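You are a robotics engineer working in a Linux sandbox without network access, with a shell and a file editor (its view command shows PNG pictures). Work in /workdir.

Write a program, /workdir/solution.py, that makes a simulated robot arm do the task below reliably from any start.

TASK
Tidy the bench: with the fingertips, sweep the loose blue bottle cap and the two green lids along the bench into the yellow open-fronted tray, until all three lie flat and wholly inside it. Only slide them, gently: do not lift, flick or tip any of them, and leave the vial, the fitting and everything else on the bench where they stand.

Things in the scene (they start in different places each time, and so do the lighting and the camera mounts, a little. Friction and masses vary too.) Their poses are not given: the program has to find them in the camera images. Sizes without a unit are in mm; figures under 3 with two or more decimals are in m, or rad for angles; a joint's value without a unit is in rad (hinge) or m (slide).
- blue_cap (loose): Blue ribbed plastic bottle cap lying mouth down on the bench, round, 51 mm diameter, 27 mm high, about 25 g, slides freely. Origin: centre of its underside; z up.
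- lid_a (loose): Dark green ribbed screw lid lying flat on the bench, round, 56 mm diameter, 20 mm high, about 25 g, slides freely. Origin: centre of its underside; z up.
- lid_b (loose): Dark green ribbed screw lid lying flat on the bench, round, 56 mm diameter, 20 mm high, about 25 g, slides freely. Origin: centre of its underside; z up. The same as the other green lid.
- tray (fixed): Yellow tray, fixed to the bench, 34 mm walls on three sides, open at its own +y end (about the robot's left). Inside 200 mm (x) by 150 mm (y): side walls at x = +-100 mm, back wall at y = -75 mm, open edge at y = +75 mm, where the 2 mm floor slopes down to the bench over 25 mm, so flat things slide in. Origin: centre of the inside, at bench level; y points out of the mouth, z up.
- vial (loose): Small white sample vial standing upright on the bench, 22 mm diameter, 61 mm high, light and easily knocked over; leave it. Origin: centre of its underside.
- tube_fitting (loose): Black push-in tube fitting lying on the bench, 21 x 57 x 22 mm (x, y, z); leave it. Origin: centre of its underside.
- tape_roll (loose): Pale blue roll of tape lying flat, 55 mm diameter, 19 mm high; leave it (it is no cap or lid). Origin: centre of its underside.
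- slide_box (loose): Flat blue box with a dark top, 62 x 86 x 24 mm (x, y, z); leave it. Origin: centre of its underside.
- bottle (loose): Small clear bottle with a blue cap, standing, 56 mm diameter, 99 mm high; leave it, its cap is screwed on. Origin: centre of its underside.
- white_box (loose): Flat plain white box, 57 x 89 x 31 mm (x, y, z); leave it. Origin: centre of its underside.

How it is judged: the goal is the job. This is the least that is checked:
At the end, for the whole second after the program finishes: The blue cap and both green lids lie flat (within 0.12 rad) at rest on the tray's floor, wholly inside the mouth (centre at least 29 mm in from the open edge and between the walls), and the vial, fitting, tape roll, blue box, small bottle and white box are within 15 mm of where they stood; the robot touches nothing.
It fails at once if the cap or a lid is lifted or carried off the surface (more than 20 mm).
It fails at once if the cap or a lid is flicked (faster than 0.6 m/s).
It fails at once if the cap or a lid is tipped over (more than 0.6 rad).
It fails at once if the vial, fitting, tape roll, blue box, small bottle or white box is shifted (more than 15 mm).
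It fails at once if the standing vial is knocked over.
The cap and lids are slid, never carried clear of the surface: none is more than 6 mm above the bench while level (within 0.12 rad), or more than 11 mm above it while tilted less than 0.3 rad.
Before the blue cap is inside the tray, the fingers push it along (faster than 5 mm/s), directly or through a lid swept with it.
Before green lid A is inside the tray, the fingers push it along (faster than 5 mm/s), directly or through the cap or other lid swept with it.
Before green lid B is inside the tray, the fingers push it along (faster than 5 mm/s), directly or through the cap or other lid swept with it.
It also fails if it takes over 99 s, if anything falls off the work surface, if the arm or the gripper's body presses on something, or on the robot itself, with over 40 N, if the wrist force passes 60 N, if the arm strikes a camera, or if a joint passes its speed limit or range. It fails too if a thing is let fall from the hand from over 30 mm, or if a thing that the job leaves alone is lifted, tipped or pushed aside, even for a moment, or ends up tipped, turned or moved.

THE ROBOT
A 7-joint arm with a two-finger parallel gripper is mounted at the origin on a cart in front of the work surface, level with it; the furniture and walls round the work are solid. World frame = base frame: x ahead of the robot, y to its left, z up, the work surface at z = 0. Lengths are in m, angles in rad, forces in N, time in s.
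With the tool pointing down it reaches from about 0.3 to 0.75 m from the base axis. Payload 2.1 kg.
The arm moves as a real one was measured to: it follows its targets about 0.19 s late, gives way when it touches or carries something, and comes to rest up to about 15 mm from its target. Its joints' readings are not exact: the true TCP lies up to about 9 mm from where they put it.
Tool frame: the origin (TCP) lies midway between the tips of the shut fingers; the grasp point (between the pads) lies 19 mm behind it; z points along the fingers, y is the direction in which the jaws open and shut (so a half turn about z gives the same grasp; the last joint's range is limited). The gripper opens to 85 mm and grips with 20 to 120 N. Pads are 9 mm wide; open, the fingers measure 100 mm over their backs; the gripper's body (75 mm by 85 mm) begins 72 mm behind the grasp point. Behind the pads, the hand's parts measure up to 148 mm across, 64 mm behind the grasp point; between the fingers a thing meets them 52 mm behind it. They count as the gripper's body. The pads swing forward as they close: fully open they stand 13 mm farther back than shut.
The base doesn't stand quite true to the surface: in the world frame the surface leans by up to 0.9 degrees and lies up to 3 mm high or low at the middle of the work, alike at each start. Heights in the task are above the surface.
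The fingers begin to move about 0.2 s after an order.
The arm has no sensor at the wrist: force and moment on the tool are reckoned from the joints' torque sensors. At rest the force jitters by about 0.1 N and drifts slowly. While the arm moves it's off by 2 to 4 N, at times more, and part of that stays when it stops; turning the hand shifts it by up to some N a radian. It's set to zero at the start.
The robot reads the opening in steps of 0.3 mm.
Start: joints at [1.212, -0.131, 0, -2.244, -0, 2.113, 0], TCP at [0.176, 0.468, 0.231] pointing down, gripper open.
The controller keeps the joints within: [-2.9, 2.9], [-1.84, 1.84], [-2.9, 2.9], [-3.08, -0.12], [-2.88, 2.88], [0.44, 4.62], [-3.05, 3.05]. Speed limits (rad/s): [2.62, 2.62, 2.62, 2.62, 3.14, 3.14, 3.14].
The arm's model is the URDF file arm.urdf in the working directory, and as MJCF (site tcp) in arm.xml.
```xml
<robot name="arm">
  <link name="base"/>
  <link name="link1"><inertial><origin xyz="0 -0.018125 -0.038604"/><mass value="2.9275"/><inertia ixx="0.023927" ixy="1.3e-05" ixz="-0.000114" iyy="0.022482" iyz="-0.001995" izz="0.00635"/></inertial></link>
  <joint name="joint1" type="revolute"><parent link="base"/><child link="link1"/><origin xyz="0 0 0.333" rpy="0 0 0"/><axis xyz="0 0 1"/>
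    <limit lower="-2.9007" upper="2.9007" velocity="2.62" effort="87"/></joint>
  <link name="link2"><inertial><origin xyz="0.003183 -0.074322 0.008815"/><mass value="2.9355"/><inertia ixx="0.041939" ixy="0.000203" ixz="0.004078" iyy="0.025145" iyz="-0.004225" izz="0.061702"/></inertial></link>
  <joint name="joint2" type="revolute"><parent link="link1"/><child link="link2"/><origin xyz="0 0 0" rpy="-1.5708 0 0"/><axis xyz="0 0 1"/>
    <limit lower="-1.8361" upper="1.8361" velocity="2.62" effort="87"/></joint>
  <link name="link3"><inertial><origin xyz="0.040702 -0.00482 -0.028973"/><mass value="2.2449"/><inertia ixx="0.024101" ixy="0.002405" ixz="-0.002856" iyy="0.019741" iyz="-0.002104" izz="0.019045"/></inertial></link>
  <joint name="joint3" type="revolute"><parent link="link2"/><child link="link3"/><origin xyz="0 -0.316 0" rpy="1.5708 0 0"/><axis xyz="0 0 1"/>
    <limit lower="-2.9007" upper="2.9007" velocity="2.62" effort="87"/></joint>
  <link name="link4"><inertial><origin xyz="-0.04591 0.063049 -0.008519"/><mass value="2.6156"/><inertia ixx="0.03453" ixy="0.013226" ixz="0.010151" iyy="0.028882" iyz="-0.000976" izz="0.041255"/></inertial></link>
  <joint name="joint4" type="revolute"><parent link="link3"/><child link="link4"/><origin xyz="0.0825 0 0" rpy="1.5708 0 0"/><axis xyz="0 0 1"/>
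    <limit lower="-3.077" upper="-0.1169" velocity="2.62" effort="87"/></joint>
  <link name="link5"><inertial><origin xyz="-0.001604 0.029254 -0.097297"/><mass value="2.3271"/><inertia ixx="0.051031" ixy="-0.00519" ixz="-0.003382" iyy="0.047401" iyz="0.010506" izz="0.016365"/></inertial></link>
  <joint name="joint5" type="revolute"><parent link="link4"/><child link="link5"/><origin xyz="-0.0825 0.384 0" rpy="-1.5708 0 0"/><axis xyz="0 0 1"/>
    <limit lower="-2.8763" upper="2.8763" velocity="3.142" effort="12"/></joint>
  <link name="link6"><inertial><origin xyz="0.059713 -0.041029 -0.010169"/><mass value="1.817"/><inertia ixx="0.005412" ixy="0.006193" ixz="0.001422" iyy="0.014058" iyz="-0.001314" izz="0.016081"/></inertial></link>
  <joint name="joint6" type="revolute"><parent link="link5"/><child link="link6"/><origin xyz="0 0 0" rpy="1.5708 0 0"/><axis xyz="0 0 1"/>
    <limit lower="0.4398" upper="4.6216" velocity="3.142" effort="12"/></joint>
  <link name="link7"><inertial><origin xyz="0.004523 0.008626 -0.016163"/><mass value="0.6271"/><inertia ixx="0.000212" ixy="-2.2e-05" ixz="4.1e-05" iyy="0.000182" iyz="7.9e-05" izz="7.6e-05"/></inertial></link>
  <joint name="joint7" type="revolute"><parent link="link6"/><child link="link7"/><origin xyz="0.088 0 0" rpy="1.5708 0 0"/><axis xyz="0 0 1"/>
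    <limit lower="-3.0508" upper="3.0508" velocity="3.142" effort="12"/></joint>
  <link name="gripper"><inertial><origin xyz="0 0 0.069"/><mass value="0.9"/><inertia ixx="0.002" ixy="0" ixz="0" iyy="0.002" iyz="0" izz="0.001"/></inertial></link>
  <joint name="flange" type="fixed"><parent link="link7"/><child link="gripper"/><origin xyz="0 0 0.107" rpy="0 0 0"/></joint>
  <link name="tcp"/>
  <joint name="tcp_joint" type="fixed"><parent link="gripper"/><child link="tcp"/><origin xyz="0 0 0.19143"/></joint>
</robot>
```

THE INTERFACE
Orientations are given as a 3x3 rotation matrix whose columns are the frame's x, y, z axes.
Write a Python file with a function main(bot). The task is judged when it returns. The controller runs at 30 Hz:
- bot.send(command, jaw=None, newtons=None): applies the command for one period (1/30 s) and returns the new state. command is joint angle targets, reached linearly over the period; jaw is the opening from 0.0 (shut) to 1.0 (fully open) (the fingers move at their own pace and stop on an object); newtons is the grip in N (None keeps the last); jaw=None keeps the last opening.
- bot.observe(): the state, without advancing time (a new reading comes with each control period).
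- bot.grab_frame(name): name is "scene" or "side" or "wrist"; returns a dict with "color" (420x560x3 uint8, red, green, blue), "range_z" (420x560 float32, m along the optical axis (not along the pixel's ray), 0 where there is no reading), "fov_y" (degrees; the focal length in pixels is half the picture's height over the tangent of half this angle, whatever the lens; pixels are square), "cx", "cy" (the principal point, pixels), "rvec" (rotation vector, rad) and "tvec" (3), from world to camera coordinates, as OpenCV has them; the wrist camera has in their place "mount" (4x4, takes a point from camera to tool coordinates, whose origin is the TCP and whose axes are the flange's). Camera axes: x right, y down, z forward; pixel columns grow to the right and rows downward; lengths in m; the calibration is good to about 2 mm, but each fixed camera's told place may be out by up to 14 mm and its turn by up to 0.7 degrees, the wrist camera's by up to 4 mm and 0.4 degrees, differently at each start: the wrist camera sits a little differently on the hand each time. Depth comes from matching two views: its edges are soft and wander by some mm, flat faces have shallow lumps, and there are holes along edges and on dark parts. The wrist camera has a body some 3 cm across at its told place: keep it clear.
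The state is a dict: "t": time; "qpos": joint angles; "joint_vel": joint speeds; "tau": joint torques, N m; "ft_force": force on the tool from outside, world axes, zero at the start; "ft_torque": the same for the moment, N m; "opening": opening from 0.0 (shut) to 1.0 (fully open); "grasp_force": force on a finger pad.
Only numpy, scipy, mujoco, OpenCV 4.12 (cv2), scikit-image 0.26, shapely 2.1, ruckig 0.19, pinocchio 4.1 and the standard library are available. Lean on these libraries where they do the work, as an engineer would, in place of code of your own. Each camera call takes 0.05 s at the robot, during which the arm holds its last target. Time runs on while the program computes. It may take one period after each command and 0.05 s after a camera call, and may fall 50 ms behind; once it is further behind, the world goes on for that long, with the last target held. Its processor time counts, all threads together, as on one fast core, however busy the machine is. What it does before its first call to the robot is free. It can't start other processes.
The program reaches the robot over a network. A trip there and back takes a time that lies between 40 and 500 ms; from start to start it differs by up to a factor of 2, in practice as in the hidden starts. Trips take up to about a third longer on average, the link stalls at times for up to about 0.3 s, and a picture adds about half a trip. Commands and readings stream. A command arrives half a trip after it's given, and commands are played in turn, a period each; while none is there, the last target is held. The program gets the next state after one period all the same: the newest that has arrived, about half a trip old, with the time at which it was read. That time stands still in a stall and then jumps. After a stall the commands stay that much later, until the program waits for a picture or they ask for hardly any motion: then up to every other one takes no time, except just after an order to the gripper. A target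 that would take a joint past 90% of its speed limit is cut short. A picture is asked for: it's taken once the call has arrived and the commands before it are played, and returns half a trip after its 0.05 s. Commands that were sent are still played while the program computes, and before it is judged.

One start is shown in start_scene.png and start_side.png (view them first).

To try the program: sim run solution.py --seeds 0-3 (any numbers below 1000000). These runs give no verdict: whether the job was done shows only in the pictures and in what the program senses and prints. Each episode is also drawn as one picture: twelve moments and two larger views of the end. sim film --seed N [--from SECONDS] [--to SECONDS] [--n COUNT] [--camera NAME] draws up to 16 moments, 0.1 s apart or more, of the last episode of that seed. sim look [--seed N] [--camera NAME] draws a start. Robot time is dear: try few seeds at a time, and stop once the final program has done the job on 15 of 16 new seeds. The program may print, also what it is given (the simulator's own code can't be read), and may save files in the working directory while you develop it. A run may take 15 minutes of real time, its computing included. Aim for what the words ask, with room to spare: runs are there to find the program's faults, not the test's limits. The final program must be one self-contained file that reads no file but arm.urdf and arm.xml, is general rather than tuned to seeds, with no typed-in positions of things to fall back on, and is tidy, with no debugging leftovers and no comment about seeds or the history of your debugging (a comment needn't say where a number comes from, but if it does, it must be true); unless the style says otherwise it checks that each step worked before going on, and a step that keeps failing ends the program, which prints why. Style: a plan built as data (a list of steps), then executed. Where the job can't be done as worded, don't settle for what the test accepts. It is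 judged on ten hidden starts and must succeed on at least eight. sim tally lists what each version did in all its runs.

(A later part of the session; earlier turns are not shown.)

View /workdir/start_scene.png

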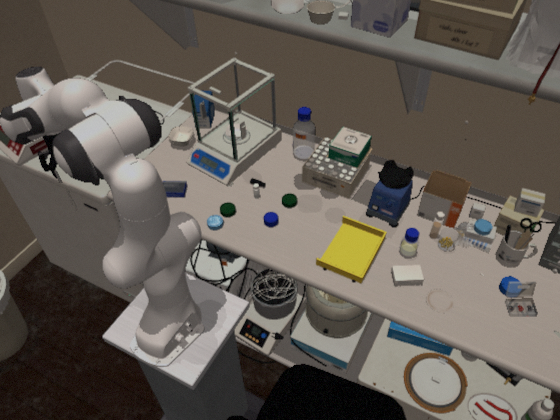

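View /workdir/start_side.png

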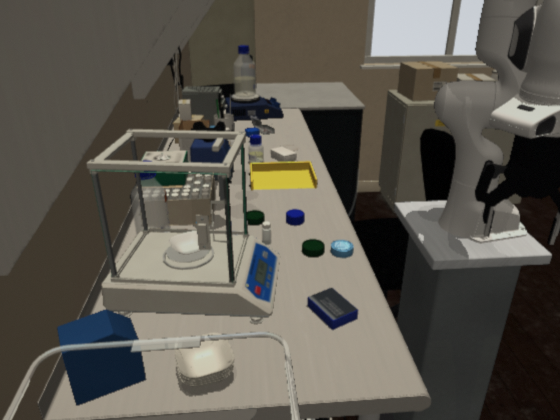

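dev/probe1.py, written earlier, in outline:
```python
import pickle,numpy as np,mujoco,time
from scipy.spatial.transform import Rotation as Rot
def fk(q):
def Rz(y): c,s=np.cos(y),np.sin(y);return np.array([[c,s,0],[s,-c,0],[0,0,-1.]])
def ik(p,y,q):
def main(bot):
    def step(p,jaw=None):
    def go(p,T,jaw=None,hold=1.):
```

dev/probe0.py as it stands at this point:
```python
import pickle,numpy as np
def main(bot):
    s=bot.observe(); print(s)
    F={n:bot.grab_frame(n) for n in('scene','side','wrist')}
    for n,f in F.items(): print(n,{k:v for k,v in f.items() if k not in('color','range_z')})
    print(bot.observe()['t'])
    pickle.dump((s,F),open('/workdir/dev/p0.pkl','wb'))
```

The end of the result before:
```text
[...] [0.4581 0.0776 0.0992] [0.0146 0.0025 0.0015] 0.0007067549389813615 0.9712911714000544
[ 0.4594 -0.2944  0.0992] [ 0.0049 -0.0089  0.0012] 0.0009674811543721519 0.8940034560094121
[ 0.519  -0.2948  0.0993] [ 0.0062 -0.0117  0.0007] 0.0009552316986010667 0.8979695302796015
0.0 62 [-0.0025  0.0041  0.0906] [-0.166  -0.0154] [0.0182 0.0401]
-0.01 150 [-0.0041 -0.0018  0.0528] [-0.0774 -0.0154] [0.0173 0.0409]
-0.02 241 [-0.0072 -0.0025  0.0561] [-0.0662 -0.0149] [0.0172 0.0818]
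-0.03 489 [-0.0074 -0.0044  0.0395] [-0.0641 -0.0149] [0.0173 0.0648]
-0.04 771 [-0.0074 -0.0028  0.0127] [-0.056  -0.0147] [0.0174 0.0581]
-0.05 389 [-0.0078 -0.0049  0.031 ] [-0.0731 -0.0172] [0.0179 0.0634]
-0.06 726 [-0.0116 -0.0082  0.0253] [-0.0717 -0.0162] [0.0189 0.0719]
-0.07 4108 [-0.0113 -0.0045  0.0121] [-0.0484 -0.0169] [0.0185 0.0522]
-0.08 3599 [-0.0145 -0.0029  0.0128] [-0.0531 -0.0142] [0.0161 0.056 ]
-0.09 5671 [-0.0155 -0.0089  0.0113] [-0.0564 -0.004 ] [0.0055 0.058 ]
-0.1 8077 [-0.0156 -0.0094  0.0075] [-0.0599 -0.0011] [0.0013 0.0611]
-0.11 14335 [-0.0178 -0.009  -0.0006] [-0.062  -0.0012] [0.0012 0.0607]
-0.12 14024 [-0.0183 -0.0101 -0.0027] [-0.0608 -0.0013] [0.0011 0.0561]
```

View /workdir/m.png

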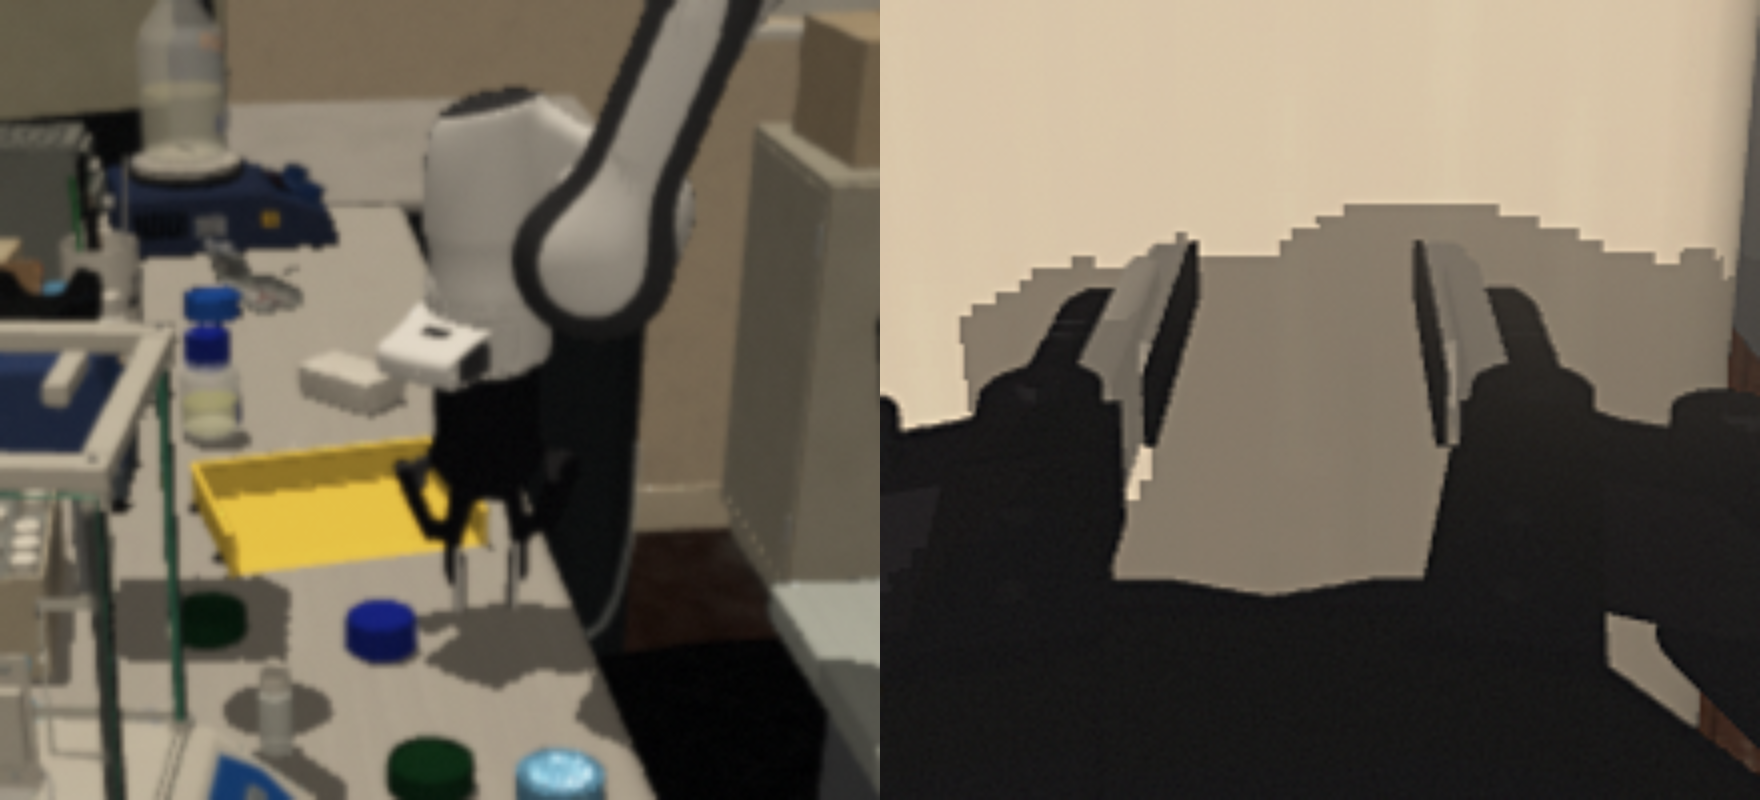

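```bash
cd /workdir; cat > solution.py <<'E'
"""Sweep the blue cap and the two green lids ("pucks") into the yellow tray.

The hand points down with its fingers part open, so that the two tips cradle a
puck and steer it along a curve. The wrist camera leads the way. The program
surveys the bench, builds a list of steps from what it saw, and executes it.
Every step checks its result; after a failure the hand withdraws and the bench
is surveyed and planned afresh.

A pose is (x, y, z, yaw) of the TCP; a puck is pushed along the tool's -x axis.
"""
from collections import deque
from dataclasses import dataclass
from itertools import permutations, product
from typing import Callable

import cv2
import mujoco
import numpy as np
from ruckig import InputParameter, Ruckig, Trajectory
from scipy import ndimage
from scipy.optimize import least_squares
from scipy.spatial.transform import Rotation
from skimage.feature import peak_local_max


@dataclass(frozen=True)
class Kind:
    name: str
    count: int
    radius: float
    height: float
    hue: tuple  # OpenCV's scale, 0 to 180


KINDS = (Kind("blue cap", 1, 0.0255, 0.027, (108, 135)),
         Kind("green lid", 2, 0.028, 0.020, (38, 88)))

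# The tray, in its own frame.
TRAY_HALF_X, TRAY_HALF_Y = 0.100, 0.075
TRAY_WALL = 0.005
TRAY_FLOOR = 0.002
SLOTS = np.array([[0.0, -0.028], [-0.050, 0.015], [0.050, 0.015]])
STOWED_DEPTH = 0.040  # a puck counts as stowed with its centre this far in
FLAT = 0.10           # and its top no more tilted than this

# The hand, opened to JAW.
JAW = 0.38
HALF_GAP = JAW * 0.085 / 2
PAD_HALF_WIDTH = 0.0045
# Its outline while sweeping: for things taller than each height, the circles
# (ahead, sideways, radius) about the TCP that could meet them.
HAND_OUTLINE = (
    (0.007, [(0, s * 0.020, 0.007) for s in (-1, 1)]),
    (0.028, [(0, s * 0.025, 0.010) for s in (-1, 1)]),
    (0.050, [(0, s * 0.033, 0.016) for s in (-1, 0, 1)]),
    (0.072, [(0, s * 0.050, 0.025) for s in (-1, 0, 1)]),
    (0.095, [(0, s * 0.035, 0.045) for s in (-1, 1)]),
    (0.150, [(0, 0, 0.075), (0.065, 0, 0.050)]),
)

# Motion.
PERIOD = 1 / 30
TIME_LIMIT = 94.0
MAX_ATTEMPTS = 3
REACH = (0.31, 0.74)
WRIST_TURN = 2.9      # largest angle of the last joint that a plan may ask for
YAW_LEVER = 0.15      # m of path that one radian of yaw counts as
SURVEY_RADIUS, SURVEY_HEIGHT = 0.45, 0.26
SURVEY_OFFSETS = (0.53, 0.32, 0.11)  # to the left of the tray
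HOVER_HEIGHT, LOW_HEIGHT, SWEEP_HEIGHT = 0.095, 0.035, 0.010
RUN_UP = 0.018        # the tips come down this far short of the puck
BACK_OFF = 0.020
TRAVEL_SPEED, SWEEP_SPEED, CREEP_SPEED, TOUCH_SPEED = 0.30, 0.07, 0.025, 0.008
TOUCH_FORCE, BLOCKED_FORCE = 4.0, 12.0
TRIM_GAIN, TRIM_LIMIT = 0.7, 0.008

# The overhead grid: rows run along x, columns along y.
CELL = 0.002
GRID_ORIGIN = np.array([0.15, -0.70])
GRID_SHAPE = (350, 600)


class StepFailed(Exception):
    """A step did not achieve what it was for."""


class OutOfTime(Exception):
    """There is only time left to withdraw the hand."""


def require(condition, reason):
    if not condition:
        raise StepFailed(reason)


def unit(angle):
    return np.stack([np.cos(angle), np.sin(angle)], axis=-1)


def distance(a, b):
    return np.linalg.norm(a - b, axis=-1)


# ---------------------------------------------------------------- the arm

class Arm:
    """Cartesian moves with the tool pointing down."""

    MOVING_JOINTS = [0, 1, 3, 4, 5, 6]

    def __init__(self, bot):
        self.model = mujoco.MjModel.from_xml_path("arm.xml")
        self.data = mujoco.MjData(self.model)
        self.bot = bot
        self.state = bot.observe()
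        self.joints = self.state["qpos"].copy()
        tool = self.tool()
        self.pose = np.r_[tool[:3, 3], np.arctan2(tool[1, 0], tool[0, 0])]
        self.recent = deque([self.pose[:3]], maxlen=36)
        self.trim = np.zeros(3)
        self.deadline = TIME_LIMIT

    def forward(self, joints):
        self.data.qpos[:] = joints
        mujoco.mj_kinematics(self.model, self.data)
        tool = np.eye(4)
        tool[:3, :3] = self.data.site("tcp").xmat.reshape(3, 3)
        tool[:3, 3] = self.data.site("tcp").xpos
        return tool

    def inverse(self, position, yaw):
        c, s = np.cos(yaw), np.sin(yaw)
        wanted = np.array([[c, s, 0], [s, -c, 0], [0, 0, -1]])
        joints, jacobian = self.joints.copy(), np.zeros((6, 7))
        for _ in range(20):
            tool = self.forward(joints)
            turn = Rotation.from_matrix(wanted @ tool[:3, :3].T).as_rotvec()
            error = np.r_[position - tool[:3, 3], turn]
            if np.abs(error).max() < 2e-5:
                low, high = self.model.jnt_range.T
                require(np.all((joints > low + 0.03) & (joints < high - 0.03)), "a joint is at its limit")
                return joints
            mujoco.mj_comPos(self.model, self.data)
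            mujoco.mj_jacSite(self.model, self.data, jacobian[:3], jacobian[3:], self.model.site("tcp").id)
            joints[self.MOVING_JOINTS] += np.linalg.solve(jacobian[:, self.MOVING_JOINTS], error)
        raise StepFailed("a pose is out of reach")

    def tool(self):
        return self.forward(self.state["qpos"])

    def position(self):
        return self.tool()[:3, 3]

    def force(self):
        return self.state["ft_force"].copy()

    def command(self, pose, precise=False):
        """Send one period's target. Precise moves trim out the drift from the path.

        The drift is taken from the nearest recent target, so that neither the
        arm's lag nor the network's counts as an error.
        """
        if self.state["t"] > self.deadline:
            raise OutOfTime
        self.joints = self.inverse(pose[:3] + self.trim, pose[3])
        self.pose = pose
        self.recent.append(pose[:3])
        last_reading = self.state["t"]
        self.state = self.bot.send(self.joints, jaw=JAW)
        if not precise:
            self.trim *= 1 - 2 * PERIOD
        elif self.state["t"] > last_reading:
            errors = np.array(self.recent) - self.position()
            drift = errors[np.argmin(np.linalg.norm(errors, axis=1))]
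            self.trim = np.clip(self.trim + TRIM_GAIN * PERIOD * drift, -TRIM_LIMIT, TRIM_LIMIT)

    def along(self, waypoints, speed, creep=0.0):
        """Poses, a period apart, through the waypoints; the first `creep` m are slow."""
        path = np.vstack([self.pose, waypoints])
        lengths = np.linalg.norm(np.diff(path, axis=0) * [1, 1, 1, YAW_LEVER], axis=1)
        arc = np.r_[0, np.cumsum(lengths + 1e-9)]
        legs = [(arc[-1], speed, 0.0)]
        if creep:
            legs = [(creep, CREEP_SPEED, CREEP_SPEED)] + legs
        plan = InputParameter(1)
        plan.max_acceleration, plan.max_jerk = [max(2 * speed, 0.1)], [3.0]
        for end, top_speed, end_speed in legs:
            plan.target_position, plan.target_velocity = [end], [end_speed]
            plan.max_velocity = [top_speed]
            leg = Trajectory(1)
            Ruckig(1).calculate(plan, leg)
            for t in np.arange(PERIOD, leg.duration + PERIOD, PERIOD):
                s = leg.at_time(t)[0][0]
                yield np.array([np.interp(s, arc, column) for column in path.T])
            plan.current_position, plan.current_velocity = [s], [end_speed]

    def move(self, waypoints, speed=TRAVEL_SPEED, creep=0.0, precise=False, guarded=True):
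        force_before = self.force()
        for pose in self.along(waypoints, speed, creep):
            self.command(pose, precise)
            push = distance(self.force(), force_before)
            require(not guarded or push < BLOCKED_FORCE, f"the hand met {push:.0f} N")

    def settle(self, precise=False):
        """Hold the target until fresh readings show the arm at rest."""
        still = 0
        for tick in range(90):
            last_reading = self.state["t"]
            self.command(self.pose, precise)
            if self.state["t"] > last_reading:
                still = still + 1 if np.abs(self.state["joint_vel"]).max() < 0.015 else 0
            if still >= 3 and tick >= 10:
                return
        raise StepFailed("the arm does not come to rest")

    def go(self, pose):
        self.move(pose)
        self.settle()
        miss = distance(self.position(), pose[:3])
        require(miss < 0.025, f"the arm stopped {miss * 1000:.0f} mm from its target")

    def at_height(self, z):
        return np.r_[self.pose[:2], z, self.pose[3]]

    def look(self):
        frame = self.bot.grab_frame("wrist")
        self.command(self.pose)
        return WristView(frame, self.tool())


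# ---------------------------------------------------------------- perception

@dataclass
class Puck:
    kind: Kind
    centre: np.ndarray
    tilt: float
    off_axis: float  # how far it lay from below the camera that saw it

    @property
    def lead(self):
        """How far its centre runs ahead of the TCP when both tips touch it."""
        return PAD_HALF_WIDTH + np.sqrt(self.kind.radius ** 2 - HALF_GAP ** 2)


@dataclass
class Tray:
    centre: np.ndarray
    angle: float

    @property
    def axes(self):
        return unit(self.angle + np.array([0, np.pi / 2]))

    def local(self, xy):
        return (xy - self.centre) @ self.axes.T

    def world(self, xy):
        return self.centre + xy @ self.axes

    def wall_distance(self, xy):
        """Distance to the nearest wall's centre line."""
        x, y = np.moveaxis(self.local(xy), -1, 0)
        side = np.hypot(np.abs(x) - TRAY_HALF_X - TRAY_WALL / 2, np.maximum(np.abs(y) - TRAY_HALF_Y, 0))
        back = np.hypot(y + TRAY_HALF_Y + TRAY_WALL / 2, np.maximum(np.abs(x) - TRAY_HALF_X, 0))
        return np.minimum(side, back)

    def holds(self, puck):
        x, y = self.local(puck.centre)
        return abs(x) < TRAY_HALF_X and -TRAY_HALF_Y < y < TRAY_HALF_Y - STOWED_DEPTH and puck.tilt < FLAT


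def fit_plane(points, tolerances):
    """Coefficients of z = a x + b y + c, dropping outliers at each tolerance in turn."""
    design = np.c_[points[:, :2], np.ones(len(points))]
    plane = np.array([0, 0, np.median(points[:, 2])])
    for tolerance in tolerances:
        near = np.abs(design @ plane - points[:, 2]) < tolerance
        plane = np.linalg.lstsq(design[near], points[near, 2], rcond=None)[0]
    return plane


def disc(radius):
    offsets = CELL * np.arange(-round(radius / CELL) - 1, round(radius / CELL) + 2)
    return (np.hypot(*np.meshgrid(offsets, offsets)) <= radius).astype(np.float32)


class View:
    """A colour and depth picture, with its pixels placed in the world."""

    def __init__(self, frame, camera):
        depth = frame["range_z"]
        focal = depth.shape[0] / 2 / np.tan(np.radians(frame["fov_y"]) / 2)
        self.lens = np.array([[focal, 0, frame["cx"]], [0, focal, frame["cy"]], [0, 0, 1]])
        self.camera = camera
        rows, columns = np.indices(depth.shape)
        rays = np.dstack([(columns - frame["cx"]) / focal, (rows - frame["cy"]) / focal, np.ones(depth.shape)])
        self.points = (rays * depth[..., None]) @ camera[:3, :3].T + camera[:3, 3]
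        self.valid = depth > 0
        self.hsv = cv2.cvtColor(cv2.medianBlur(frame["color"], 3), cv2.COLOR_RGB2HSV)
        self.yellow = cv2.inRange(self.hsv, (17, 110, 50), (36, 255, 255)) > 0

    @classmethod
    def fixed(cls, frame):
        world_to_camera = np.eye(4)
        world_to_camera[:3, :3] = Rotation.from_rotvec(np.ravel(frame["rvec"])).as_matrix()
        world_to_camera[:3, 3] = np.ravel(frame["tvec"])
        return cls(frame, np.linalg.inv(world_to_camera))

    def tray_pixels(self):
        """The largest yellow patch at bench level, or None."""
        patch = self.yellow & self.valid & (np.abs(self.points[..., 2] - 0.015) < 0.045)
        labels, _ = ndimage.label(cv2.dilate(patch.astype(np.uint8), np.ones((3, 3))))
        sizes = np.bincount(labels[patch], minlength=1)
        return patch & (labels == sizes.argmax()) if sizes.max() > 400 else None


class WristView(View):
    """A view from above, with the hand masked out and heights taken from the bench."""

    def __init__(self, frame, tool):
        super().__init__(frame, tool @ frame["mount"])
        hand = self.valid & ((self.points - tool[:3, 3]) @ tool[:3, 2] < 0.02)
        hand &= distance(self.points[..., :2], tool[:2, 3]) < 0.10
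        self.valid &= cv2.dilate(hand.astype(np.uint8), np.ones((9, 9))) == 0
        level = self.points[self.valid & ~self.yellow & (np.abs(self.points[..., 2]) < 0.02)][::7]
        level = level[distance(level[:, :2], self.camera[:2, 3]) < 0.22]
        require(len(level) > 300, "the bench is not in view")
        self.plane = fit_plane(level, (0.008, 0.004, 0.002, 0.002))
        self.heights = self.points[..., 2] - self.bench_z(self.points[..., :2])

    def bench_z(self, xy):
        return xy @ self.plane[:2] + self.plane[2]

    def overhead(self, mask, height):
        """The mask on the overhead grid, as if all of it lay at that height."""
        a, b, _ = self.plane
        cell_to_world = np.array([[0, CELL, GRID_ORIGIN[0]],
                                  [CELL, 0, GRID_ORIGIN[1]],
                                  [b * CELL, a * CELL, self.bench_z(GRID_ORIGIN) + height],
                                  [0, 0, 1]])
        cell_to_pixel = self.lens @ np.linalg.inv(self.camera)[:3] @ cell_to_world
        return cv2.warpPerspective(mask.astype(np.float32), cell_to_pixel, GRID_SHAPE[::-1],
                                   flags=cv2.INTER_LINEAR | cv2.WARP_INVERSE_MAP)

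    def pucks(self):
        return [puck for kind in KINDS for puck in self.pucks_of(kind)]

    def pucks_of(self, kind):
        """Free-standing discs of the kind's size, height and colour."""
        coloured = cv2.inRange(self.hsv, (kind.hue[0], 50, 5), (kind.hue[1], 255, 255)) > 0
        at_top = np.abs(self.heights - kind.height - TRAY_FLOOR / 2) < 0.006
        top = self.overhead(np.where(self.valid, at_top, coloured), kind.height)
        colour = self.overhead(coloured, kind.height)
        face, surround = disc(kind.radius), disc(kind.radius + 0.010)
        covered = cv2.filter2D(top, -1, face)
        spill = (cv2.filter2D(top, -1, surround) - covered) / (surround.sum() - face.sum())
        matching = cv2.filter2D(colour, -1, face) / face.sum()
        score = covered / face.sum() * (matching > 0.5)
        top_points = self.points[self.valid & at_top]
        cells = np.argwhere(top > 0.5) * CELL + GRID_ORIGIN
        for peak in peak_local_max(score, min_distance=round(kind.radius / CELL), threshold_abs=0.78):
            if spill[tuple(peak)] > 0.35:
                continue
            centre = peak * CELL + GRID_ORIGIN
            for _ in range(3):
                centre = cells[distance(cells, centre) < kind.radius + 0.002].mean(axis=0)
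            middle = top_points[distance(top_points[:, :2], centre) < 0.75 * kind.radius]
            if len(middle) >= 30:
                slope = fit_plane(middle, (0.01, 0.003))[:2] - self.plane[:2]
                yield Puck(kind, centre, np.linalg.norm(slope), distance(centre, self.camera[:2, 3]))

    def tray(self):
        """Fit the tray's three walls to the yellow points near their top."""
        pixels = self.tray_pixels()
        require(pixels is not None, "the tray is not in the wrist camera's view")
        rim = self.points[pixels & (self.heights > 0.028)][:, :2]
        require(len(rim) > 100, "the tray's walls are not visible")
        centre, _, degrees = cv2.minAreaRect(rim.astype(np.float32))

        def misfit(pose):
            return Tray(pose[:2], pose[2]).wall_distance(rim)

        guesses = [np.r_[centre, np.radians(degrees) + k * np.pi / 2] for k in range(4)]
        guess = min(guesses, key=lambda pose: misfit(pose).mean())
        pose = least_squares(misfit, guess, loss="soft_l1", f_scale=0.003).x
        require(np.median(misfit(pose)) < 0.004, "the yellow patch has not the tray's shape")
        return Tray(pose[:2], pose[2])


def merge_pucks(views):
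    """Each puck once, from the view that saw it most squarely."""
    pucks = []
    for puck in sorted((p for view in views for p in view.pucks()), key=lambda p: p.off_axis):
        if all(distance(puck.centre, other.centre) > 0.03 for other in pucks):
            pucks.append(puck)
    return pucks


class ObstacleMap:
    """Distances to everything that must be left alone, by height."""

    def __init__(self, views, tray, pucks):
        self.tallest = np.zeros(GRID_SHAPE)
        seen = np.zeros(GRID_SHAPE, np.uint8)
        for view in views:
            heights = cv2.medianBlur(np.where(view.valid, view.heights, 0).astype(np.float32), 3)
            keep = view.valid & (view.heights > -0.006)
            xy, heights = view.points[keep][:, :2], np.minimum(heights, view.heights)[keep]
            cells = self.cells(xy)
            seen[cells] = 1
            raised = heights > HAND_OUTLINE[0][0]
            xy, heights = xy[raised], heights[raised]
            other = (tray.wall_distance(xy) > 0.018) | (heights > 0.045)
            for puck in pucks:
                other &= distance(xy, puck.centre) > puck.kind.radius + 0.010
            np.maximum.at(self.tallest, self.cells(xy[other]), heights[other])
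        off_bench = cv2.morphologyEx(seen, cv2.MORPH_CLOSE, np.ones((25, 25))) == 0
        self.layers = [CELL * ndimage.distance_transform_edt(~((self.tallest > height) | (off_bench & (i == 0))))
                       for i, (height, _) in enumerate(HAND_OUTLINE)]

    @staticmethod
    def cells(xy):
        index = np.clip(np.rint((xy - GRID_ORIGIN) / CELL).astype(int), 0, np.array(GRID_SHAPE) - 1)
        return index[..., 0], index[..., 1]

    def room(self, layer, xy):
        return self.layers[layer][self.cells(xy)]

    def travel_height(self, start, end):
        """A height at which the fingers pass over everything between two places."""
        line = np.zeros(GRID_SHAPE, np.uint8)
        cv2.line(line, *[[int(i) for i in self.cells(p)[::-1]] for p in (start, end)], 1, round(0.08 / CELL))
        return max(HOVER_HEIGHT, self.tallest[line > 0].max() + 0.03)


# ---------------------------------------------------------------- routes

@dataclass
class Route:
    """Where the TCP goes to take one puck to its slot; it starts with the run-up."""
    puck: Puck
    goal: np.ndarray
    track: np.ndarray
    yaws: np.ndarray
    clearance: float


def crowding(room):
    """Cost of a path from the free room along it."""
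    penalty = np.exp(-np.maximum(room, -0.03) / 0.007)
    return penalty.mean(axis=-1) + 0.3 * penalty.max(axis=-1)


class RouteFan:
    """A fan of Bezier curves from a puck to a slot, scored against the fixed scene."""

    TURNS = np.linspace(-0.9, 0.9, 11)
    HANDLES = ((0.33, 0.33), (0.25, 0.55), (0.55, 0.25))
    MIN_RADIUS = 0.06
    MIN_CLEARANCE = 0.004

    def __init__(self, puck, goal, tray, obstacles):
        self.puck, self.goal = puck, goal
        centres, headings, curvature = self.curves(puck.centre, goal)
        # Two samples for the run-up, during which the puck stays put.
        centres = np.concatenate([centres[:, [0, 0]], centres], axis=1)
        headings = np.concatenate([headings[:, [0, 0]], headings], axis=1)
        behind = puck.lead + np.r_[RUN_UP, RUN_UP / 2, np.zeros(headings.shape[1] - 2)]
        ahead, sideways = unit(headings), unit(headings + np.pi / 2)
        self.tracks = centres - behind[:, None] * ahead
        self.yaws = headings + np.pi

        circles = [(0, centres, puck.kind.radius)]
        circles += [(layer, self.tracks + a * ahead + s * sideways, radius)
                    for layer, (_, outline) in enumerate(HAND_OUTLINE) for a, s, radius in outline]
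        self.low_circles = [(xy, radius) for layer, xy, radius in circles if layer <= 1]
        room = np.min([obstacles.room(layer, xy) - radius for layer, xy, radius in circles], axis=0)
        wall_room = np.min([tray.wall_distance(xy) - radius for xy, radius in self.low_circles], axis=0)
        wall_room -= TRAY_WALL / 2
        self.clearance = room.min(axis=1)

        reach = np.linalg.norm(self.tracks, axis=-1)
        wrist_turn = np.arctan2(self.tracks[..., 1], self.tracks[..., 0]) - self.yaws
        possible = np.all((room > self.MIN_CLEARANCE) & (wall_room > self.MIN_CLEARANCE) & (reach > REACH[0])
                          & (reach < REACH[1]) & (np.abs(wrist_turn) < WRIST_TURN), axis=1)
        possible &= curvature < 1 / self.MIN_RADIUS
        skew = 1 + ahead[:, -1] @ tray.axes[1]
        cost = 5 * crowding(room) + crowding(wall_room) + 0.3 * skew + 0.001 * curvature ** 2
        self.cost = np.where(possible, cost, np.inf)
        self.costs_near = {}

    def curves(self, start, goal):
        """Points, headings (in -2 pi to 0 about the straight line's) and greatest curvature of each curve."""
        chord = goal - start
        bearing, length = np.arctan2(chord[1], chord[0]) % (2 * np.pi) - 2 * np.pi, np.linalg.norm(chord)
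        controls = np.array([[start, start + out * length * unit(bearing + first),
                              goal - into * length * unit(bearing + last), goal]
                             for first, last, (out, into) in product(self.TURNS, self.TURNS, self.HANDLES)])
        t = np.linspace(0, 1, 48)[:, None]
        points = np.hstack([(1 - t) ** 3, 3 * t * (1 - t) ** 2, 3 * t ** 2 * (1 - t), t ** 3]) @ controls
        tangents = np.hstack([(1 - t) ** 2, 2 * t * (1 - t), t ** 2]) @ np.diff(controls, axis=1)
        headings = bearing + np.arctan2(tangents @ unit(bearing + np.pi / 2), tangents @ unit(bearing))
        curvature = np.abs(np.diff(headings)) / (distance(points[:, 1:], points[:, :-1]) + 1e-9)
        return points, headings, curvature.max(axis=1)

    def cost_near(self, centre):
        """Added cost of each curve with another puck lying at `centre`."""
        key = tuple(centre)
        if key not in self.costs_near:
            room = np.min([distance(xy, centre) - radius for xy, radius in self.low_circles], axis=0)
            self.costs_near[key] = crowding(room - max(kind.radius for kind in KINDS))
        return self.costs_near[key]

    def best(self, other_centres):
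        cost = self.cost + sum(self.cost_near(centre) for centre in other_centres)
        i = np.argmin(cost)
        return cost[i], Route(self.puck, self.goal, self.tracks[i], self.yaws[i], self.clearance[i])


def choose_routes(pucks, tray, obstacles):
    """The order, slots and curves that leave the most room."""
    loose = [i for i, puck in enumerate(pucks) if not tray.holds(puck)]
    goals = tray.world(SLOTS)
    fans = {(i, slot): RouteFan(pucks[i], goal, tray, obstacles) for i in loose for slot, goal in enumerate(goals)}
    best_cost, best_routes = np.inf, None
    for order, slots in product(permutations(loose), permutations(range(len(goals)), len(loose))):
        centres = [puck.centre for puck in pucks]
        total, routes = 0.0, []
        for i, slot in zip(order, slots):
            cost, route = fans[i, slot].best(centres[:i] + centres[i + 1:])
            centres[i] = route.goal
            total += cost
            routes.append(route)
        if total < best_cost:
            best_cost, best_routes = total, routes
    require(best_routes is not None, "there is no clear way into the tray")
    return best_routes


# ---------------------------------------------------------------- steps

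@dataclass
class Step:
    label: str
    action: Callable
    arguments: tuple = ()


class Job:
    """What is known of the bench, and the actions that the steps are made of."""

    def __init__(self, bot):
        self.bot = bot
        self.arm = Arm(bot)
        self.views = []
        self.tray_hint = None
        self.tray = self.tray_view = self.obstacles = None
        self.routes = []
        self.start_view = None
        self.tip_offset = None  # TCP height at which the tips touch, less the bench height seen

    def spot_tray(self):
        for camera in ("scene", "side"):
            view = View.fixed(self.bot.grab_frame(camera))
            pixels = view.tray_pixels()
            if pixels is not None:
                self.tray_hint = np.median(view.points[pixels], axis=0)[:2]
                return
        raise StepFailed("neither fixed camera sees the tray")

    def survey_from(self, offset):
        y = np.clip(self.tray_hint[1] + offset, -0.3, 0.3)
        self.arm.go(np.array([np.sqrt(SURVEY_RADIUS ** 2 - y ** 2), y, SURVEY_HEIGHT, np.pi / 2]))
        self.views.append(self.arm.look())

    def map_bench(self):
        views, self.views = self.views, []
        self.tray_view = min(views, key=lambda view: distance(view.camera[:2, 3], self.tray_hint))
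        self.tray = self.tray_view.tray()
        pucks = merge_pucks(views)
        for kind in KINDS:
            found = sum(puck.kind is kind for puck in pucks)
            require(found == kind.count, f"found {found} of {kind.count} {kind.name}(s)")
        self.obstacles = ObstacleMap(views, self.tray, pucks)
        self.routes = choose_routes(pucks, self.tray, self.obstacles)

    def tips_at(self, view, xy, height):
        """The TCP's z that puts the fingertips at a height above the bench."""
        return view.bench_z(xy) + (self.tip_offset or 0.0) + height

    def hover(self, route):
        require(abs(self.arm.state["opening"] - JAW) < 0.03, "the fingers are not set")
        z = self.obstacles.travel_height(self.arm.pose[:2], route.track[0])
        if z > self.arm.pose[2] + 0.01:
            self.arm.move(self.arm.at_height(z))
        self.arm.go(np.r_[route.track[0], z, route.yaws[0]])

    def aim(self, route):
        """Find the puck again from close by, and move the start of the route with it."""
        self.start_view = self.arm.look()
        shifts = [puck.centre - route.puck.centre for puck in self.start_view.pucks_of(route.puck.kind)]
        shifts = [shift for shift in shifts if np.linalg.norm(shift) < 0.012]
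        require(shifts, "it is not where the survey saw it")
        route.track = route.track + np.linspace(1, 0, len(route.track))[:, None] * shifts[0]

    def descend(self, route, height):
        start, yaw = route.track[0], route.yaws[0]
        low, end = (np.r_[start, self.tips_at(self.start_view, start, h), yaw] for h in (LOW_HEIGHT, height))
        self.arm.move(low, speed=0.10, precise=True)
        self.arm.move(end, speed=CREEP_SPEED, precise=True)
        self.arm.settle(precise=True)
        return self.arm.position() - end[:3]

    def touch_bench(self, route):
        """Learn the true height of the fingertips by resting them on the bare bench."""
        arm = self.arm
        self.descend(route, SWEEP_HEIGHT)
        bench = self.start_view.bench_z(route.track[0])
        force_before = arm.force()[2]
        for pose in arm.along(arm.at_height(bench - 0.022), TOUCH_SPEED):
            arm.command(pose)
            if arm.force()[2] - force_before > TOUCH_FORCE:
                break
        else:
            raise StepFailed("the fingertips did not feel the bench")
        offset = arm.position()[2] - bench
        arm.move(arm.at_height(bench + LOW_HEIGHT), speed=0.10, guarded=False)
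        arm.settle()
        require(abs(offset) < 0.008, f"the touch came {offset * 1000:.0f} mm from the bench seen")
        self.tip_offset = offset

    def lower(self, route):
        miss = self.descend(route, SWEEP_HEIGHT)
        require(np.linalg.norm(miss[:2]) < 0.010 and abs(miss[2]) < 0.006,
                f"the tips are {np.round(miss * 1000)} mm from their place")

    def sweep(self, route):
        z_start = self.tips_at(self.start_view, route.track[0], SWEEP_HEIGHT)
        z_end = self.tips_at(self.tray_view, route.track[-1], SWEEP_HEIGHT + TRAY_FLOOR / 2)
        poses = np.c_[route.track, np.linspace(z_start, z_end, len(route.track)), route.yaws]
        self.arm.move(poses, speed=SWEEP_SPEED, creep=RUN_UP + 0.010, precise=True)
        self.arm.settle(precise=True)
        miss = distance(self.arm.position()[:2], route.track[-1])
        require(miss < 0.02, f"the sweep ended {miss * 1000:.0f} mm from its target")

    def withdraw(self):
        """Back away from the puck before rising, so that the tips cannot drag it up."""
        arm = self.arm
        if arm.pose[2] < LOW_HEIGHT:
            back = arm.pose + np.r_[BACK_OFF * unit(arm.pose[3]), 0.003, 0]
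            arm.move(back, speed=SWEEP_SPEED, guarded=False)
        arm.move(arm.at_height(max(arm.pose[2], HOVER_HEIGHT)), speed=0.15, guarded=False)
        arm.settle()
        require(arm.position()[2] > HOVER_HEIGHT - 0.02, "the hand did not rise")

    def confirm(self, route):
        pucks = self.arm.look().pucks_of(route.puck.kind)
        require(any(self.tray.holds(puck) and distance(puck.centre, route.goal) < 0.03 for puck in pucks),
                "it is not in its place in the tray")

    def inspect_tray(self):
        outwards = self.tray.axes[1]
        self.arm.go(np.r_[self.tray.centre + 0.07 * outwards, 0.15, np.arctan2(outwards[1], outwards[0])])
        view = self.arm.look()
        tray = view.tray()
        stowed = [puck for puck in view.pucks() if tray.holds(puck)]
        for kind in KINDS:
            found = sum(puck.kind is kind for puck in stowed)
            require(found == kind.count, f"the tray holds {found} of {kind.count} {kind.name}(s)")
        for puck in stowed:
            depth = TRAY_HALF_Y - tray.local(puck.centre)[1]
            print(f"{puck.kind.name}: {depth * 1000:.0f} mm in from the open edge, tilt {puck.tilt:.2f} rad")


def survey_plan(job):
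    steps = [Step("spot the tray", job.spot_tray)] if job.tray_hint is None else []
    steps += [Step("survey the bench", job.survey_from, (offset,)) for offset in SURVEY_OFFSETS]
    return steps + [Step("map the bench", job.map_bench)]


def sweep_plan(job):
    steps = []
    for route in job.routes:
        name = route.puck.kind.name
        steps += [Step(f"hover behind the {name}", job.hover, (route,)),
                  Step(f"aim at the {name}", job.aim, (route,))]
        if job.tip_offset is None and route is job.routes[0]:
            steps += [Step("touch the bench", job.touch_bench, (route,))]
        steps += [Step(f"lower behind the {name}", job.lower, (route,)),
                  Step(f"sweep the {name}", job.sweep, (route,)),
                  Step(f"withdraw from the {name}", job.withdraw),
                  Step(f"confirm the {name}", job.confirm, (route,))]
    return steps + [Step("inspect the tray", job.inspect_tray)]


def execute(steps):
    for step in steps:
        try:
            step.action(*step.arguments)
        except StepFailed as failure:
            raise StepFailed(f"{step.label}: {failure}") from None


def tidy(job):
    """Survey and sweep until the tray holds everything; returns how it ended."""
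    for attempt in range(1, MAX_ATTEMPTS + 1):
        try:
            execute(survey_plan(job))
            execute(sweep_plan(job))
            return "Done: the cap and both lids lie in the tray."
        except StepFailed as failure:
            print(f"Attempt {attempt} failed at {failure}")
            job.views.clear()
            execute([Step("withdraw", job.withdraw)])
    return f"Stopped: {MAX_ATTEMPTS} attempts failed."


def main(bot):
    job = Job(bot)
    try:
        print(tidy(job))
    except StepFailed as failure:
        print(f"Stopped: failed at {failure}")
    except OutOfTime:
        print("Stopped: out of time.")
        job.arm.deadline = np.inf
        job.withdraw()
E
cat > dev/off.py <<'E'
import sys,glob,pickle,time;sys.path[:0]=['dev','.']
from solution import *;from probe1 import fk
np.set_printoptions(suppress=True,precision=4,linewidth=150)
def draw(ob,tray,pucks,routes):
    im=cv2.applyColorMap(np.clip(ob.tallest/.12*255,0,255).astype(np.uint8),cv2.COLORMAP_TURBO);im[(ob.tallest==0)]=40;im[(ob.tallest==0)&(ob.layers[0]>0)]=200
    im=cv2.resize(im,None,fx=2,fy=2,interpolation=0)
    px=lambda p:tuple(int(v) for v in((p-GRID_ORIGIN)*1000)[::-1])
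    cv2.polylines(im,[np.array([px(tray.world(np.array(c))) for c in[(-.1,.075),(-.1,-.075),(.1,-.075),(.1,.075)]])],False,(0,160,200),2)
    for p in pucks:cv2.circle(im,px(p.centre),int(p.kind.radius*1e3),(255,0,0) if p.kind.count==1 else(0,120,0),-1)
    for i,r in enumerate(routes):
        cv2.polylines(im,[np.array([px(p) for p in r.track])],False,(0,0,255),1);cv2.circle(im,px(r.goal),28,(0,0,0),1);cv2.putText(im,str(i),px(r.goal),0,.5,(0,0,0))
        for s in(-1,1):cv2.circle(im,px(r.track[0]+s*.02*unit(r.yaws[0]+np.pi/2)),6,(0,0,0),-1)
    return im[100:600,200:1000]
if __name__=='__main__':
    L,F=pickle.load(open(glob.glob('dev/p1_*')[0],'rb'))
    V=[WristView(f,fk(s['qpos'])) for f,s,o in F]
    for v in V:
        print([(p.kind.name,p.centre,round(p.tilt,3)) for p in v.pucks()])
    for i in(3,7,8):
        t=V[i].tray();print(t);v=V[i];k=v.tray_pixels();l=t.local(v.points[k][:,:2]);h=v.heights[k]
        r=l[h>.028];print(np.percentile(r,[1,99],axis=0).ravel(),np.median(abs(r[(abs(r[:,0])>.09)&(r[:,1]>-.05),0])),np.percentile(l[abs(l[:,0])<.08,1],99.9))
        print([round(np.median(h[(abs(l[:,0])<.08)&(abs(l[:,1]-y)<.003)])*1e3,1) for y in np.arange(0,.075,.01)])
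    t0=time.process_time();vs=[V[0],V[1],V[2],V[3]];tray=V[3].tray();P=merge_pucks(vs);t1=time.process_time();ob=ObstacleMap(vs,tray,P);t2=time.process_time();R=choose_routes(P,tray,ob);print(t1-t0,t2-t1,time.process_time()-t2,[r.clearance for r in R])
    cv2.imwrite('m.png',draw(ob,tray,P,R))
    s,F=pickle.load(open('dev/p0.pkl','rb'))
    for n in('scene','side'):v=View.fixed(F[n]);k=v.tray_pixels();print(k.sum(),np.median(v.points[k],0))
E
OMP_NUM_THREADS=1 python dev/off.py
```

View /workdir/m.png

```text
[('green lid', array([0.4569, 0.1041]), np.float64(0.007))]
[('blue cap', array([ 0.469 , -0.0846]), np.float64(0.008)), ('green lid', array([0.4552, 0.0974]), np.float64(0.009))]
[('blue cap', array([ 0.4657, -0.0899]), np.float64(0.008)), ('green lid', array([0.452 , 0.0921]), np.float64(0.01)), ('green lid', array([ 0.5866, -0.1224]), np.float64(0.002))]
[('blue cap', array([ 0.4611, -0.0955]), np.float64(0.011))]
[]
[]
[('green lid', array([0.4539, 0.0973]), np.float64(0.005))]
[]
[]
Tray(centre=array([ 0.4777, -0.3097]), angle=np.float64(0.18841191725503137))
[-0.1042 -0.0808  0.1048  0.0709] 0.10069194542134277 0.07295434104226943
[np.float64(2.0), np.float64(2.0), np.float64(1.9), np.float64(2.0), np.float64(1.9), np.float64(1.8), np.float64(1.0), np.float64(0.3)]
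Tray(centre=array([ 0.4761, -0.3078]), angle=np.float64(0.18959392718839352))
[-0.1046 -0.0808  0.1049  0.0682] 0.1004172374966727 0.07291862650429268
[np.float64(2.0), np.float64(2.0), np.float64(2.0), np.float64(2.0), np.float64(2.0), np.float64(1.8), np.float64(1.1), np.float64(0.4)]
Tray(centre=array([ 0.4775, -0.3091]), angle=np.float64(0.19061106448345586))
[-0.1057 -0.0806  0.1036  0.0718] 0.10062321858688741 0.07336798841398876
[np.float64(2.0), np.float64(1.9), np.float64(2.0), np.float64(2.0), np.float64(1.9), np.float64(1.8), np.float64(1.0), np.float64(0.2)]
0.9757545099999998 0.8401110349999996 1.2740540680000016 [np.float64(0.016944410108488465), np.float64(0.005), np.float64(0.010204650534085254)]
2474 [ 0.4693 -0.3519  0.0046]
1710 [ 0.4722 -0.3669 -0.0155]
```

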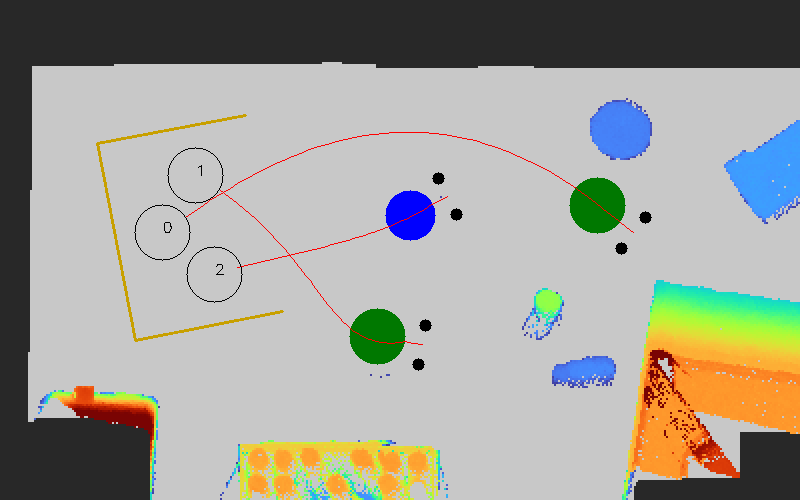

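```bash
cd /workdir; cat > dev/a3.py <<'E'
from off import *
L,F=pickle.load(open(glob.glob('dev/p1_*')[0],'rb'))
for piv in(None,0,.15,.3):
  print('pivot',piv)
  for i,(f,s,o) in enumerate(F):
    if i in(4,5):continue
    T=fk(s['qpos']);v=WristView(f,T)
    if piv is not None:
        R=Rotation.from_rotvec([-v.plane[1],v.plane[0],0]).as_matrix();c=T[:3,3]+[0,0,piv];T2=T.copy();T2[:3,:3]=R@T[:3,:3];T2[:3,3]=c+R@(T[:3,3]-c);v=WristView(f,T2)
    print(i,v.plane,[(p.kind.name[0],p.centre) for p in v.pucks()],v.tray().centre if i in(3,7,8) else'')
E
OMP_NUM_THREADS=1 python dev/a3.py
```

```text
pivot None
0 [ 0.0152  0.009  -0.0048] [('g', array([0.4569, 0.1041]))] 
1 [ 0.015   0.0016 -0.0048] [('b', array([ 0.469 , -0.0846])), ('g', array([0.4552, 0.0974]))] 
2 [ 0.0123 -0.0057 -0.0049] [('b', array([ 0.4657, -0.0899])), ('g', array([0.452 , 0.0921])), ('g', array([ 0.5866, -0.1224]))] 
3 [ 0.0071 -0.0119 -0.0056] [('b', array([ 0.4611, -0.0955]))] [ 0.4777 -0.3097]
6 [ 0.0148  0.0024 -0.0054] [('g', array([0.4539, 0.0973]))] 
7 [ 0.0069 -0.012  -0.0064] [] [ 0.4761 -0.3078]
8 [ 0.0078 -0.0126 -0.0076] [] [ 0.4775 -0.3091]
pivot 0
0 [-0.0002  0.0001  0.0029] [('g', array([0.4536, 0.102 ]))] 
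1 [ 0.     -0.0001  0.0018] [('b', array([ 0.4664, -0.0848])), ('g', array([0.4522, 0.097 ]))] 
2 [-0.      0.      0.0011] [('b', array([ 0.4635, -0.0885])), ('g', array([0.4495, 0.0934])), ('g', array([ 0.5844, -0.1213]))] 
3 [ 0.     -0.0001  0.0006] [('b', array([ 0.4597, -0.0932]))] [ 0.4764 -0.3075]
6 [ 0.     -0.      0.0015] [('g', array([0.4527, 0.0972]))] 
7 [-0.     -0.0001  0.0003] [] [ 0.4756 -0.307 ]
8 [0.0001 0.     0.0001] [] [ 0.4769 -0.3083]
pivot 0.15
0 [0.     0.0002 0.0028] [('g', array([0.4514, 0.1005]))] 
1 [ 0.     -0.0001  0.0018] [('b', array([ 0.4641, -0.0851])), ('g', array([0.45  , 0.0968]))] 
2 [-0.     -0.0001  0.0011] [('b', array([ 0.4617, -0.0879])), ('g', array([0.4477, 0.0941])), ('g', array([ 0.5824, -0.1203]))] 
3 [ 0.     -0.0001  0.0006] [('b', array([ 0.4588, -0.0913]))] [ 0.4754 -0.3057]
6 [-0.     -0.0001  0.0015] [('g', array([0.4506, 0.0967]))] 
7 [ 0.0001 -0.0001  0.0003] [] [ 0.4746 -0.3052]
8 [-0.      0.      0.0002] [] [ 0.4758 -0.3064]
pivot 0.3
0 [0.0001 0.0003 0.0028] [('g', array([0.4489, 0.0991]))] 
1 [-0.     -0.0002  0.0019] [('b', array([ 0.462 , -0.0852])), ('g', array([0.4477, 0.0966]))] 
2 [0.     0.0002 0.0012] [('b', array([ 0.4598, -0.0868])), ('g', array([0.4457, 0.095 ])), ('g', array([ 0.5806, -0.1193]))] 
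3 [ 0.     -0.0001  0.0007] [('b', array([ 0.4573, -0.0897]))] [ 0.4743 -0.304 ]
6 [ 0.0001 -0.0001  0.0015] [('g', array([0.4485, 0.0963]))] 
7 [-0.0001 -0.      0.0004] [] [ 0.4735 -0.3034]
8 [-0.      0.0001  0.0002] [] [ 0.4746 -0.3045]
```

```bash
cd /workdir; python - <<'E'
s=open('solution.py').read()
a=s.index('class ObstacleMap:');b=s.index('        off_bench =')
s=s[:a]+'''class ObstacleMap:
    """Distances to everything that must be left alone, by height.

    The arm's readings err differently from place to place, so low things are
    taken from the view most nearly above them. Tall ones are taken from all.
    """

    def __init__(self, views, tray, pucks):
        self.tallest = np.zeros(GRID_SHAPE)
        seen = np.zeros(GRID_SHAPE, np.uint8)
        for view in views:
            seen[self.cells(view.points[view.valid & (view.heights > -0.006)][:, :2])] = 1
            heights = np.where(view.valid, view.heights, 0).astype(np.float32)
            heights = np.minimum(heights, cv2.medianBlur(heights, 3))
            raised = heights > HAND_OUTLINE[0][0]
            xy, heights = view.points[raised][:, :2], heights[raised]
            nearest = np.min([distance(xy, other.camera[:2, 3]) for other in views], axis=0)
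            keep = (distance(xy, view.camera[:2, 3]) < nearest + 0.04) | (heights > 0.07)
            keep &= (tray.wall_distance(xy) > 0.018) | (heights > 0.045)
            for puck in pucks:
                keep &= distance(xy, puck.centre) > puck.kind.radius + 0.012
            np.maximum.at(self.tallest, self.cells(xy[keep]), heights[keep])
'''+s[b:]
open('solution.py','w').write(s)
E
OMP_NUM_THREADS=1 python dev/off.py | tail -3
cat > dev/tail.py <<'E'

# ---- dev logging
import pickle as _pk, time as _tm
_main=main
def main(bot):
    LOG=dict(frames=[],log=[],steps=[],maps=[])
    cmd=Arm.command
    def command(self,pose,precise=False):
        cmd(self,pose,precise);LOG['log'].append((len(LOG['steps'])-1,pose,self.trim.copy(),self.state))
    Arm.command=command
    wi=WristView.__init__
    def init(self,frame,tool):
        LOG['frames'].append((len(LOG['steps'])-1,frame,tool));wi(self,frame,tool)
    WristView.__init__=init
    global execute
    ex=execute
    def execute(steps):
        for st in steps:
            LOG['steps'].append((st.label,bot.observe()['t']));ex([st]);j=st.action.__self__
            if st.label=='map the bench':print('routes',[(r.puck.kind.name,r.puck.centre.round(3).tolist(),round(float(r.clearance),3)) for r in j.routes])
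            if st.label=='touch the bench':print('tip offset',round(j.tip_offset,4))
    try:_main(bot)
    finally:
        n=f'/workdir/dev/run_{_tm.time_ns()}.pkl';print(n);_pk.dump(LOG,open(n,'wb'))
E
cat solution.py dev/tail.py > dev/logged.py; sim run dev/logged.py --seeds 1-2
```

View /workdir/m.png

```text
0.9784711499999998 0.6047780510000003 1.7033584739999998 [np.float64(0.07901578816175762), np.float64(0.029037024344425184), np.float64(0.021477267507411923)]
2474 [ 0.4693 -0.3519  0.0046]
1710 [ 0.4722 -0.3669 -0.0155]
seed 1: ran (60.2 s, 2.77 s of it while the program computed)
  peaks (forces smoothed over 0.04 s; joint_speed as a share of its limit): {'wrist_N': 7.61, 'joint_speed': 0.54}
  printed:
    routes [('blue cap', [0.469, -0.087], 0.054), ('green lid', [0.59, -0.12], 0.03), ('green lid', [0.458, 0.103], 0.022)]
    tip offset 0.0002
    Attempt 1 failed at confirm the green lid: it is not in its place in the tray
    Attempt 2 failed at map the bench: found 1 of 2 green lid(s)
    Attempt 3 failed at map the bench: found 1 of 2 green lid(s)
    Stopped: 3 attempts failed.
    /workdir/dev/run_1799215910020122637.pkl
seed 2: ran (61.63 s, 2.17 s of it while the program computed)
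  peaks (forces smoothed over 0.04 s; joint_speed as a share of its limit): {'wrist_N': 4.42, 'joint_speed': 0.31}
  printed:
    routes [('green lid', [0.478, -0.07], 0.038), ('blue cap', [0.57, -0.083], 0.033), ('green lid', [0.457, 0.097], 0.029)]
    tip offset 0.001
    blue cap: 51 mm in from the open edge, tilt 0.01 rad
    green lid: 50 mm in from the open edge, tilt 0.00 rad
    green lid: 95 mm in from the open edge, tilt 0.00 rad
    Done: the cap and both lids lie in the tray.
    /workdir/dev/run_1799215908643476404.pkl
seed 1 drawn, picture: /workdir/pics/film_4_1.png
seed 2 drawn, picture: /workdir/pics/film_4_2.png
2 run
```

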